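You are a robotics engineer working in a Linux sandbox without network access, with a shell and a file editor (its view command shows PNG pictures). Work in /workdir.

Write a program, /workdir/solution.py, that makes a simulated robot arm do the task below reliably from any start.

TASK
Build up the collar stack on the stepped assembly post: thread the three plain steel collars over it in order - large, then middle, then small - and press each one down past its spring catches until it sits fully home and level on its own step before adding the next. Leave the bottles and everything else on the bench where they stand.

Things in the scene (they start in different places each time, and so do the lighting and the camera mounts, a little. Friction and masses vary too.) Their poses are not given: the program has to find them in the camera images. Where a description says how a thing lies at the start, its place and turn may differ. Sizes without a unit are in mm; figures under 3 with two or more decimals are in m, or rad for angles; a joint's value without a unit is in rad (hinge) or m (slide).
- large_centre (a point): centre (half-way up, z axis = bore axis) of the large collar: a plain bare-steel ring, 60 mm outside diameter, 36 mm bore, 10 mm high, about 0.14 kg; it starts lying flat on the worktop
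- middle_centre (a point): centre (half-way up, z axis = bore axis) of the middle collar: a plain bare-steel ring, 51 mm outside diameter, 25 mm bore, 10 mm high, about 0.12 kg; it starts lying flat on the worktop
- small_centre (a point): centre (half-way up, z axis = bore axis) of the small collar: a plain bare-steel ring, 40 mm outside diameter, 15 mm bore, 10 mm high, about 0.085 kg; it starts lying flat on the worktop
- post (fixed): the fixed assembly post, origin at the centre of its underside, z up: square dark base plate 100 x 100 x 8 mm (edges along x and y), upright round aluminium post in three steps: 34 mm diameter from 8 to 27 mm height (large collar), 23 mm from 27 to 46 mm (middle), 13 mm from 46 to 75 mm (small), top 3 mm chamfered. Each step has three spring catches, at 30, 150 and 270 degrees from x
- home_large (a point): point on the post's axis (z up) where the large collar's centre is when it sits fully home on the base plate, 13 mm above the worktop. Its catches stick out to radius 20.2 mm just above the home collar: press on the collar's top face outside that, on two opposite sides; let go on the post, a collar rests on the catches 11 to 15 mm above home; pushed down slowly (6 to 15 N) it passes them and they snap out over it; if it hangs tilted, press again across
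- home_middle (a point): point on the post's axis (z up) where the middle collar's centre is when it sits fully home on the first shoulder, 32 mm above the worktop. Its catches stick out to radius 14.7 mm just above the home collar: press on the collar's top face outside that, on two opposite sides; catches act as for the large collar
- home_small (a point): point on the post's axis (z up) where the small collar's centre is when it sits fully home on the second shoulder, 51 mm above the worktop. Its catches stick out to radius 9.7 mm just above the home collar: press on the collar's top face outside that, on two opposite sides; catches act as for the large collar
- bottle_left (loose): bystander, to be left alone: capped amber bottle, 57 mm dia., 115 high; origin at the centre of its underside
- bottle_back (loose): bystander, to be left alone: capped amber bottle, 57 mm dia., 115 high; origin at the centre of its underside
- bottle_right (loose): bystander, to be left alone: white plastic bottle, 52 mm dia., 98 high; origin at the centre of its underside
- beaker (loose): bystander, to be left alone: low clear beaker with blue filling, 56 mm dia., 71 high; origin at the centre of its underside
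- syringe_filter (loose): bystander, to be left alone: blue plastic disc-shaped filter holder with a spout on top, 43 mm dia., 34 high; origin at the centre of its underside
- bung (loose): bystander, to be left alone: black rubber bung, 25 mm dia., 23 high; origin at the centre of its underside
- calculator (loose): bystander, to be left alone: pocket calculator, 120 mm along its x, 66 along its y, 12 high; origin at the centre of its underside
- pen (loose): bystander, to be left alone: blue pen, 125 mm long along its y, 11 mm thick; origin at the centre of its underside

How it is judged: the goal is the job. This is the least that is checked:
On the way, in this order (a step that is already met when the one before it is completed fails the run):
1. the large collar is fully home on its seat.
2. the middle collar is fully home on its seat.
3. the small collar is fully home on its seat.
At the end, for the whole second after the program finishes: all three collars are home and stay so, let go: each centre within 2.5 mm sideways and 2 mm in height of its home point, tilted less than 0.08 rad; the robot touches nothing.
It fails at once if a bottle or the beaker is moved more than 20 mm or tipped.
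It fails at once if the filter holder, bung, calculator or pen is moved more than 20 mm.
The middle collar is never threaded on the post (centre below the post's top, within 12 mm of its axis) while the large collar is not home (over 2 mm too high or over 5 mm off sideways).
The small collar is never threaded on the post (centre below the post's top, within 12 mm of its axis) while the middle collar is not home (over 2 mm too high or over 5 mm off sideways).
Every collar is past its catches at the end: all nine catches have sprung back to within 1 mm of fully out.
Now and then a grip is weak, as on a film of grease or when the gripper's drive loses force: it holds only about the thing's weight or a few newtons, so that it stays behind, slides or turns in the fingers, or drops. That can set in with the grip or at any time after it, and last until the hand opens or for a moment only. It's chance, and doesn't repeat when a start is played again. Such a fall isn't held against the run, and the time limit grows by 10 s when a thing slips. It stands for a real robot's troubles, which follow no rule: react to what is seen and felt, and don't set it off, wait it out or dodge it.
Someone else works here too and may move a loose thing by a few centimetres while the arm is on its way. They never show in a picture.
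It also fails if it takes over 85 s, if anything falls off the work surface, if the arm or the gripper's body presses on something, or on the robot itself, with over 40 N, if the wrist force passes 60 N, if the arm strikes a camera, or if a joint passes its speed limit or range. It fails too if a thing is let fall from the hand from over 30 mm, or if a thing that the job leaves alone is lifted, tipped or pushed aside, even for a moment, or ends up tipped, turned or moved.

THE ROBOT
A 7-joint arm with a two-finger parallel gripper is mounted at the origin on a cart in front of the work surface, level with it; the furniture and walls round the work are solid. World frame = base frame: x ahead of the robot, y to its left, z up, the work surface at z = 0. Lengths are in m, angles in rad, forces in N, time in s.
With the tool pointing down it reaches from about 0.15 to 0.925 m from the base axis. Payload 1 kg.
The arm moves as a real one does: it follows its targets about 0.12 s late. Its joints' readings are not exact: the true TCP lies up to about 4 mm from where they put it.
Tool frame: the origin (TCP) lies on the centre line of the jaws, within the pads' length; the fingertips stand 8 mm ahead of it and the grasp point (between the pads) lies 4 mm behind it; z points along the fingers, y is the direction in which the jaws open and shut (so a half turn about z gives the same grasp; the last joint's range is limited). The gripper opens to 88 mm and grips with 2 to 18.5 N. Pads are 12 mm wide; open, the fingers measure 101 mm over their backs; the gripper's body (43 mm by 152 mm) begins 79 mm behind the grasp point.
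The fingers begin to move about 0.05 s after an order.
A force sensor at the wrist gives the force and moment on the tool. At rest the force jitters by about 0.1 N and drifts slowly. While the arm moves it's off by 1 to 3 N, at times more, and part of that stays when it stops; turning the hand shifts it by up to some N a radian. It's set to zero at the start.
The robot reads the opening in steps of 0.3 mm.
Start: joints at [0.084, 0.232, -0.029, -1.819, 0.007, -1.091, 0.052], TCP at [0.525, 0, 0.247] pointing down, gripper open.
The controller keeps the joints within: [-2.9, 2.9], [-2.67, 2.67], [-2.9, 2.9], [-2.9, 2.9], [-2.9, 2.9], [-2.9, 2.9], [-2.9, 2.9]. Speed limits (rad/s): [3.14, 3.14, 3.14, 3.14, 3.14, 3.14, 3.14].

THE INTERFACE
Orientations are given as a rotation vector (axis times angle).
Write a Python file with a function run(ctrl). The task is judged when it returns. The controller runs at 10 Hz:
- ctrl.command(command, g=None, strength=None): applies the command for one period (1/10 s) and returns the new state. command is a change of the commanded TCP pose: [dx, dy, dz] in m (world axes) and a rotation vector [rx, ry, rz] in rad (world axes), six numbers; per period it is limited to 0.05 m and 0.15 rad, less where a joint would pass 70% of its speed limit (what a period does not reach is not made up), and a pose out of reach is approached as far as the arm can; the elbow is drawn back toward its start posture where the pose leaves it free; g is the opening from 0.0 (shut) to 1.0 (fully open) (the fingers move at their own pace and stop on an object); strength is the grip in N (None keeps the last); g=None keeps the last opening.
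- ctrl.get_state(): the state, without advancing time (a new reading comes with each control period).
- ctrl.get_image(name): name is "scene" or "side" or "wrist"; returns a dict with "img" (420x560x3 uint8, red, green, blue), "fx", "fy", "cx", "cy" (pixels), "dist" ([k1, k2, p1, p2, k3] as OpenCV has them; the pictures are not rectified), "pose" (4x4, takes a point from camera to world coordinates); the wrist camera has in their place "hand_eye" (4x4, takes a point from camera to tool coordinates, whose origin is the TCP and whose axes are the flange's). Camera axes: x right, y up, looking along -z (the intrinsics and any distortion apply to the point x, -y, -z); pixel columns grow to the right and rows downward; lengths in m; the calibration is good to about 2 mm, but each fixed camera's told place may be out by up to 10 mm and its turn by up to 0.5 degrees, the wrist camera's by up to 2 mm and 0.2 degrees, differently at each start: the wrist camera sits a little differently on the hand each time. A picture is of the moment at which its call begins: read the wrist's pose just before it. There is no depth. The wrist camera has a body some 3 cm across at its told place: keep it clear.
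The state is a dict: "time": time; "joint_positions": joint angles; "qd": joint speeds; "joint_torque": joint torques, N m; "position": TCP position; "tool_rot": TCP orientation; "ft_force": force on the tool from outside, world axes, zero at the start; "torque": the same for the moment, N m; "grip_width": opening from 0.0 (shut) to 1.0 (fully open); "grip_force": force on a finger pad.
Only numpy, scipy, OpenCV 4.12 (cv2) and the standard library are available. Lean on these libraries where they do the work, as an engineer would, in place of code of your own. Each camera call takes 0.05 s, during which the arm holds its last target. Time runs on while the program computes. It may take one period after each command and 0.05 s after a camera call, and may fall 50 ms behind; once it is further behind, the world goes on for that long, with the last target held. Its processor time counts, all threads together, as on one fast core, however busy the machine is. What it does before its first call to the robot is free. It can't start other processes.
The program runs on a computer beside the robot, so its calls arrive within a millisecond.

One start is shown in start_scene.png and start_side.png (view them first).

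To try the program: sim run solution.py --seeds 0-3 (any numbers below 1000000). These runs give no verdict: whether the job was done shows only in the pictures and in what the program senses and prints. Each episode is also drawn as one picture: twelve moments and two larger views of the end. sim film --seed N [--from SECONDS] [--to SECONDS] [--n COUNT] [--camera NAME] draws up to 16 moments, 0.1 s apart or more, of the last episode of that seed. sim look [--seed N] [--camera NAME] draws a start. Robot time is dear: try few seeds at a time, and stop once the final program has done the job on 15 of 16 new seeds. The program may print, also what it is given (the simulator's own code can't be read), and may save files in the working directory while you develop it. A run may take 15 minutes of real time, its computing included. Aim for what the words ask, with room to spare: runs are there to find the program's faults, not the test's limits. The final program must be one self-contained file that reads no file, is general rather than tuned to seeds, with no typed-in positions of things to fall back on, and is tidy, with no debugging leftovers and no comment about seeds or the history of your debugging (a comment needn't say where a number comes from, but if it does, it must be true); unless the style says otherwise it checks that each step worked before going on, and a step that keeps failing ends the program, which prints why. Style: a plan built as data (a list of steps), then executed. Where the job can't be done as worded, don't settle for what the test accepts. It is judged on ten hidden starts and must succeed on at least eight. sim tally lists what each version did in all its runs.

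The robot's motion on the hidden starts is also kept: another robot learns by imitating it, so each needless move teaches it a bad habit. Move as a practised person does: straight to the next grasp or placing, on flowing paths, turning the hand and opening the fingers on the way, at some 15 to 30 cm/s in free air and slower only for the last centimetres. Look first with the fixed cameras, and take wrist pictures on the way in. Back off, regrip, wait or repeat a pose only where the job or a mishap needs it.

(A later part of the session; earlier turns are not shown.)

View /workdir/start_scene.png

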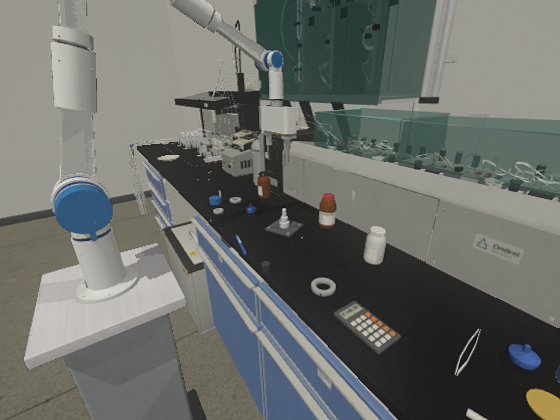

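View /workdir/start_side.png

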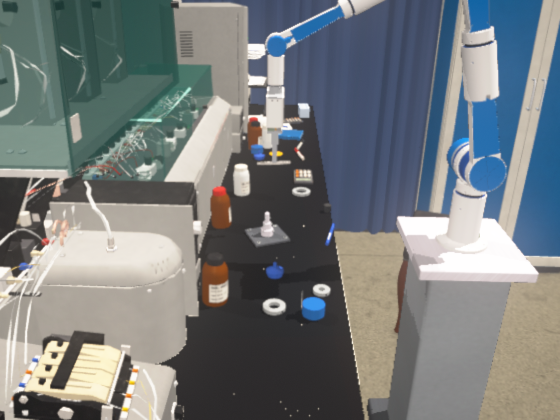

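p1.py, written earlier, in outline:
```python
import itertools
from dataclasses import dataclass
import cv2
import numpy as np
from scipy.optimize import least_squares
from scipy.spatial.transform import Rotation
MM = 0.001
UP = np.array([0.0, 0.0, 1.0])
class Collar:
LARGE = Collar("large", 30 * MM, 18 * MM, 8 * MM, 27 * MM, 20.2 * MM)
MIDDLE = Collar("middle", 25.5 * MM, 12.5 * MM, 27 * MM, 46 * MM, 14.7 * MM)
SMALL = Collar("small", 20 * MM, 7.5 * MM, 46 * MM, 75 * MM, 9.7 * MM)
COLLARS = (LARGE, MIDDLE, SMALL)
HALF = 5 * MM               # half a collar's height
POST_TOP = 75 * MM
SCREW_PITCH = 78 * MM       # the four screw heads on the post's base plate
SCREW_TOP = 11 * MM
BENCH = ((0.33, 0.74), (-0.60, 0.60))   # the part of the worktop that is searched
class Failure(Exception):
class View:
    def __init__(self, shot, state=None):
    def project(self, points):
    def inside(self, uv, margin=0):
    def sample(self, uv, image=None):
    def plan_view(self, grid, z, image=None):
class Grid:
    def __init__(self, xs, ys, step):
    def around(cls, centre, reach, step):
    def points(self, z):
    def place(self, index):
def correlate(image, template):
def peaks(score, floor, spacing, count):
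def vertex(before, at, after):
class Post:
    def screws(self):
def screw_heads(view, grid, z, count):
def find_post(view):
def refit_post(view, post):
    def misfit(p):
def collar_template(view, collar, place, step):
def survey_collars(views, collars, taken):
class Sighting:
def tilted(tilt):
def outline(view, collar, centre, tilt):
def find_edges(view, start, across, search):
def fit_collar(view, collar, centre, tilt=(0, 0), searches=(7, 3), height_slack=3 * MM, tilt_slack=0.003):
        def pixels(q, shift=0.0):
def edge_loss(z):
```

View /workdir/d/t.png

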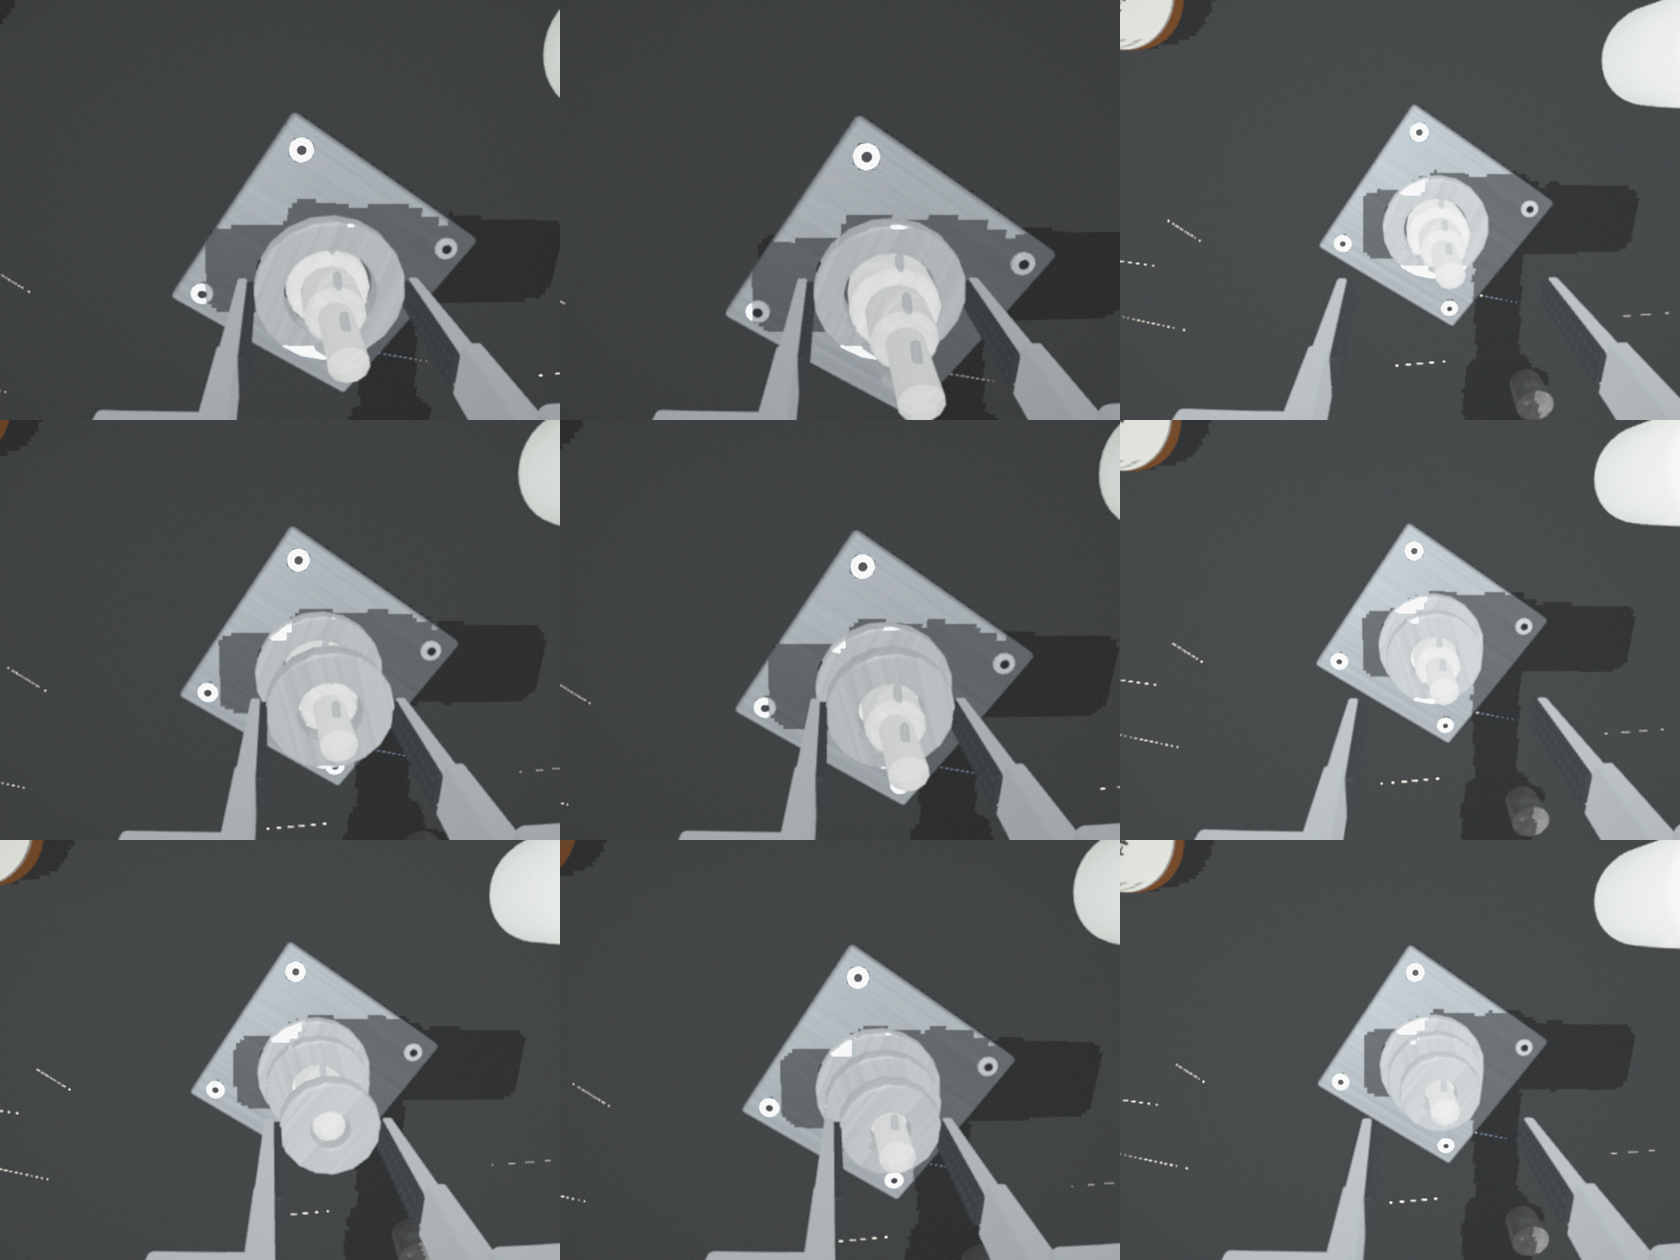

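```bash
cd /workdir; cat > t4.py <<'E'
from p1 import *
import pickle
np.set_printoptions(precision=2,suppress=True,linewidth=200)
L,S=pickle.load(open('d/e1.pkl','rb'))
k=-1;T=[]
for tag,s,im in L:
    if tag=='grip':k+=1
    if tag in('grip','over','low','in','seated'):
        v=View(im,s);C=COLLARS[k]
        r=fit_collar(v,C,(v.tool@[0,.0018,.0065,1])[:3],searches=(10,4,3),tilt_slack=.1)
        print(C.name,tag,(np.linalg.inv(v.tool)@np.r_[r.centre,1])[:3]*1e3,r.tilt*57,round(r.support,2),s['grip_width']*88,s['tool_rot'])
        if tag in('grip','over'):
            I=cv2.resize(im['img'][190:380,230:430,::-1],None,fx=3,fy=3,interpolation=cv2.INTER_CUBIC)
            p,n=outline(v,C,r.centre,r.tilt)
            for u in v.project(r.centre+p@tilted(r.tilt).T):cv2.circle(I,tuple(((u-[230,190]+.5)*3).astype(int)),1,(0,0,255),-1)
            T.append(I)
cv2.imwrite('d/t.png',np.vstack([np.hstack(T[0::2]),np.hstack(T[1::2])]))
for s in S:
    if 34.9<s['time']<35.7 or 19<s['time']<19.8:print(s['time'],s['grip_width']*88,s['grip_force'],s['ft_force'],s['position']*1e3)
E
python3 t4.py
```

View /workdir/d/t.png

```text
large grip [-0.36  1.78  6.79] [0.11 0.4 ] 0.91 59.858374943259186 [-3.14 -0.   -0.  ]
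large over [-0.27  1.69  6.75] [-0.02  0.88] 0.73 59.858374943259186 [ 3.14 -0.   -0.  ]
large low [-0.13  1.7   6.12] [ 0.92 -0.96] 0.48 59.858374943259186 [ 3.14 -0.    0.  ]
large low [-0.06  1.67  5.95] [ 1.07 -0.77] 0.49 59.858374943259186 [-3.14 -0.    0.  ]
large in [-0.17  1.68  5.94] [1.37 0.72] 0.45 59.858374943259186 [ 3.14 -0.    0.  ]
large seated [-0.86  1.78  5.51] [ 0.8  -0.72] 0.45 59.858374943259186 [3.14 0.   0.  ]
middle grip [0.24 1.92 6.63] [0.25 0.25] 0.91 49.216886064457555 [ 3.14  0.   -0.  ]
middle over [0.06 2.   6.93] [0.61 0.82] 0.48 49.216886064457555 [ 3.14 -0.01  0.  ]
middle low [0.02 1.9  8.05] [0.12 1.86] 0.27 49.216886064457555 [3.14 0.   0.  ]
middle low [-0.37  2.12  8.21] [1.02 0.15] 0.26 49.216886064457555 [-3.14  0.    0.  ]
middle in [-0.49  2.02  7.31] [3.4  0.26] 0.2 49.216886064457555 [ 3.14 -0.   -0.  ]
middle seated [-0.78  2.09  7.88] [1.83 0.33] 0.14 49.216886064457555 [3.14 0.   0.  ]
small grip [-0.79  1.83  6.69] [0.17 0.47] 0.94 38.90794371311848 [-3.14 -0.    0.  ]
small over [0.26 2.26 9.61] [0.7  0.99] 0.37 38.242850658193376 [3.14 0.   0.  ]
small low [1.17 2.02 8.33] [0.35 3.06] 0.31 38.242850658193376 [ 3.14 -0.    0.  ]
small low [1.17 2.01 8.32] [0.32 2.94] 0.31 38.242850658193376 [ 3.14 -0.    0.  ]
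small in [1.19 1.97 8.27] [-0.43  4.39] 0.3 38.242850658193376 [ 3.14 -0.   -0.01]
small seated [-2.73  2.84  5.04] [22.06 -7.69] 0.22 38.57539718565592 [ 3.14 -0.   -0.  ]
19.0583 66.84185201997276 0.0 [-0.21 -0.17  0.09] [499.8  396.87  15.44]
19.1583 66.84185201997276 0.0 [-0.35  0.04  0.06] [499.64 396.61  11.64]
19.2583 66.84185201997276 0.0 [-0.2   0.27 -0.02] [499.76 396.68  10.95]
19.3583 62.85129369042215 0.0 [-0.24  0.18 -0.21] [499.77 396.71  10.98]
19.4583 49.216886064457555 18.47855757448381 [-0.26  0.21 -0.32] [499.5  396.84  10.98]
19.5583 49.216886064457555 18.465791378944484 [ 0.1   0.28 -0.83] [499.56 396.77  10.99]
19.7083 49.216886064457555 18.465382484640706 [ 0.16  0.4  -0.53] [499.38 396.52  10.99]
34.9583 55.867816613708584 0.0 [ 0.02 -0.19 -0.16] [ 490.31 -283.81   11.08]
35.0583 55.867816613708584 0.0 [0.05 0.08 0.01] [ 490.52 -283.98   10.38]
35.1583 51.87725828415797 0.0 [ 0.2  -0.   -0.01] [ 490.69 -284.06   10.37]
35.2583 38.90794371311848 18.272151478956857 [0.15 0.01 0.48] [ 490.72 -284.05   10.34]
35.3583 38.90794371311848 18.270437919288725 [0.03 0.18 0.78] [ 490.71 -284.05   10.33]
35.5083 38.90794371311848 18.270484895454615 [ 0.15 -0.1  -0.76] [ 490.67 -283.99   10.49]
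35.6083 38.57539718565592 18.487030393152963 [-0.   -0.15 -0.81] [ 489.42 -283.3    14.43]
```

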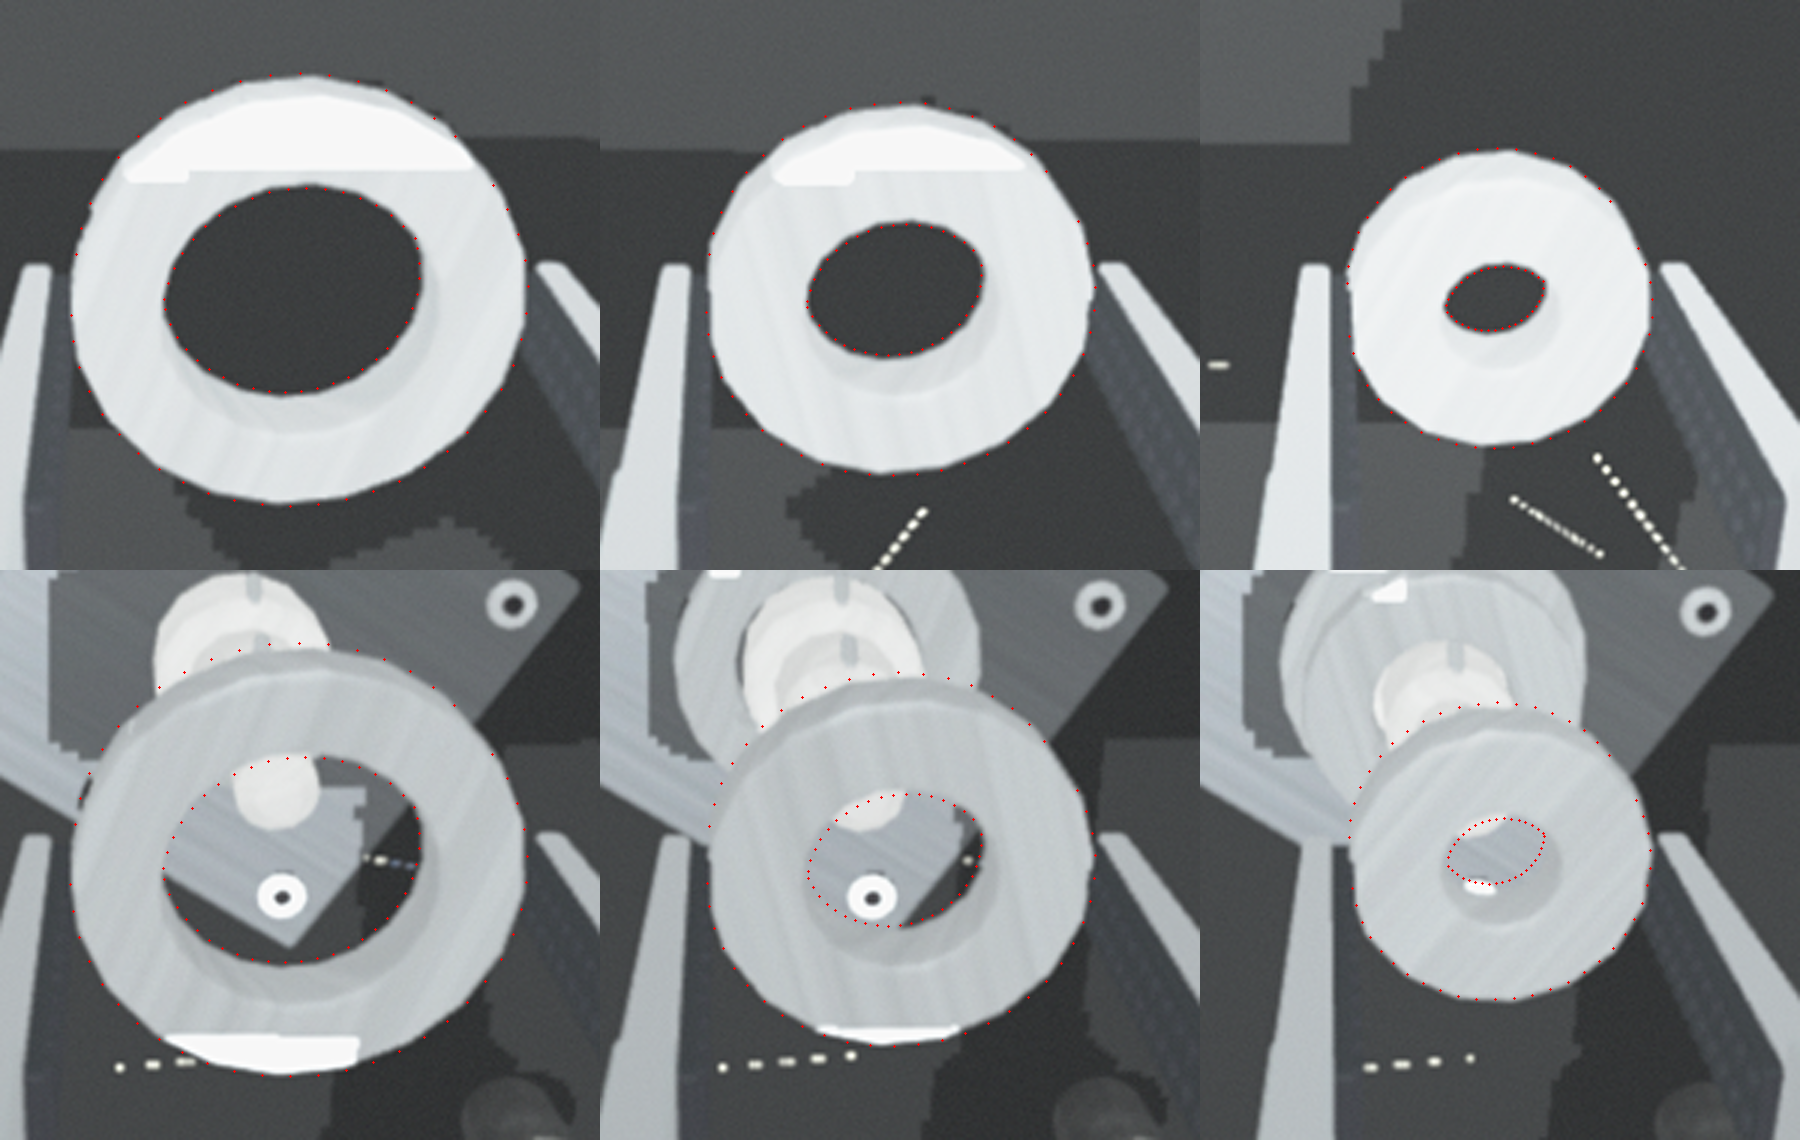

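```bash
cd /workdir; cat > t5.py <<'E'
from p1 import *
import pickle,glob
np.set_printoptions(precision=3,suppress=True,linewidth=200)
o=pickle.load(open(sorted(glob.glob('d/p_*.pkl'))[1],'rb'))
def ray(v,uv):
    n=cv2.undistortPoints(np.array([[uv]],float),np.array([[v.focal[0],0,v.middle[0]],[0,v.focal[1],v.middle[1]],[0,0,1]]),v.dist)[0,0]
    return v.axes@np.r_[n,1]
def at(v,uv,k,val):
    d=ray(v,np.array(uv)/2.5);return v.eye+d*(val-v.eye[k])/d[k]
v=View(o['side']);w=View(o['scene'])
p=at(v,(490,772),2,0);print('slab foot',p,'top',at(v,(474,508),1,p[1]),'knob',at(v,(492,555),1,p[1]-.05))
for u in((465,835),(440,880),(440,1000),(525,500),(565,370)):print('side',u,at(v,u,2,0))
for u in((700,474),(665,455),(900,575),(1300,790),(575,420),(635,425)):print('scene',u,at(w,u,2,0))
print('instrument top',at(w,(715,355),0,.72),at(w,(1088,492),0,.72),'hood',at(v,(160,450),0,.85),at(w,(945,243),0,.85))
L,S=pickle.load(open('d/e1.pkl','rb'))
h=[l for l in L if l[0]=='hover'];print(h[2][1]['position'])
a=cv2.resize(o['scene']['img'][100:220,210:330,::-1],None,fx=7,fy=7,interpolation=cv2.INTER_CUBIC)
cv2.imwrite('d/t.png',np.hstack([cv2.resize(h[2][2]['img'][...,::-1],None,fx=2,fy=2),cv2.convertScaleAbs(a,alpha=1.6)]))
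E
python3 t5.py
```

View /workdir/d/t.png

```text
slab foot [0.671 0.373 0.   ] top [0.665 0.373 0.258] knob [0.663 0.323 0.19 ]
side (465, 835) [0.679 0.458 0.   ]
side (440, 880) [0.689 0.512 0.   ]
side (440, 1000) [0.666 0.635 0.   ]
side (525, 500) [ 0.713 -0.194  0.   ]
side (565, 370) [ 0.712 -0.692  0.   ]
scene (700, 474) [0.724 0.277 0.   ]
scene (665, 455) [0.723 0.406 0.   ]
scene (900, 575) [ 0.742 -0.192  0.   ]
scene (1300, 790) [ 0.742 -0.629  0.   ]
scene (575, 420) [0.672 0.737 0.   ]
scene (635, 425) [0.769 0.627 0.   ]
instrument top [0.72  0.222 0.223] [ 0.72  -0.418  0.196] hood [0.85  0.502 0.362] [ 0.85  -0.104  0.398]
[0.502 0.396 0.101]
```

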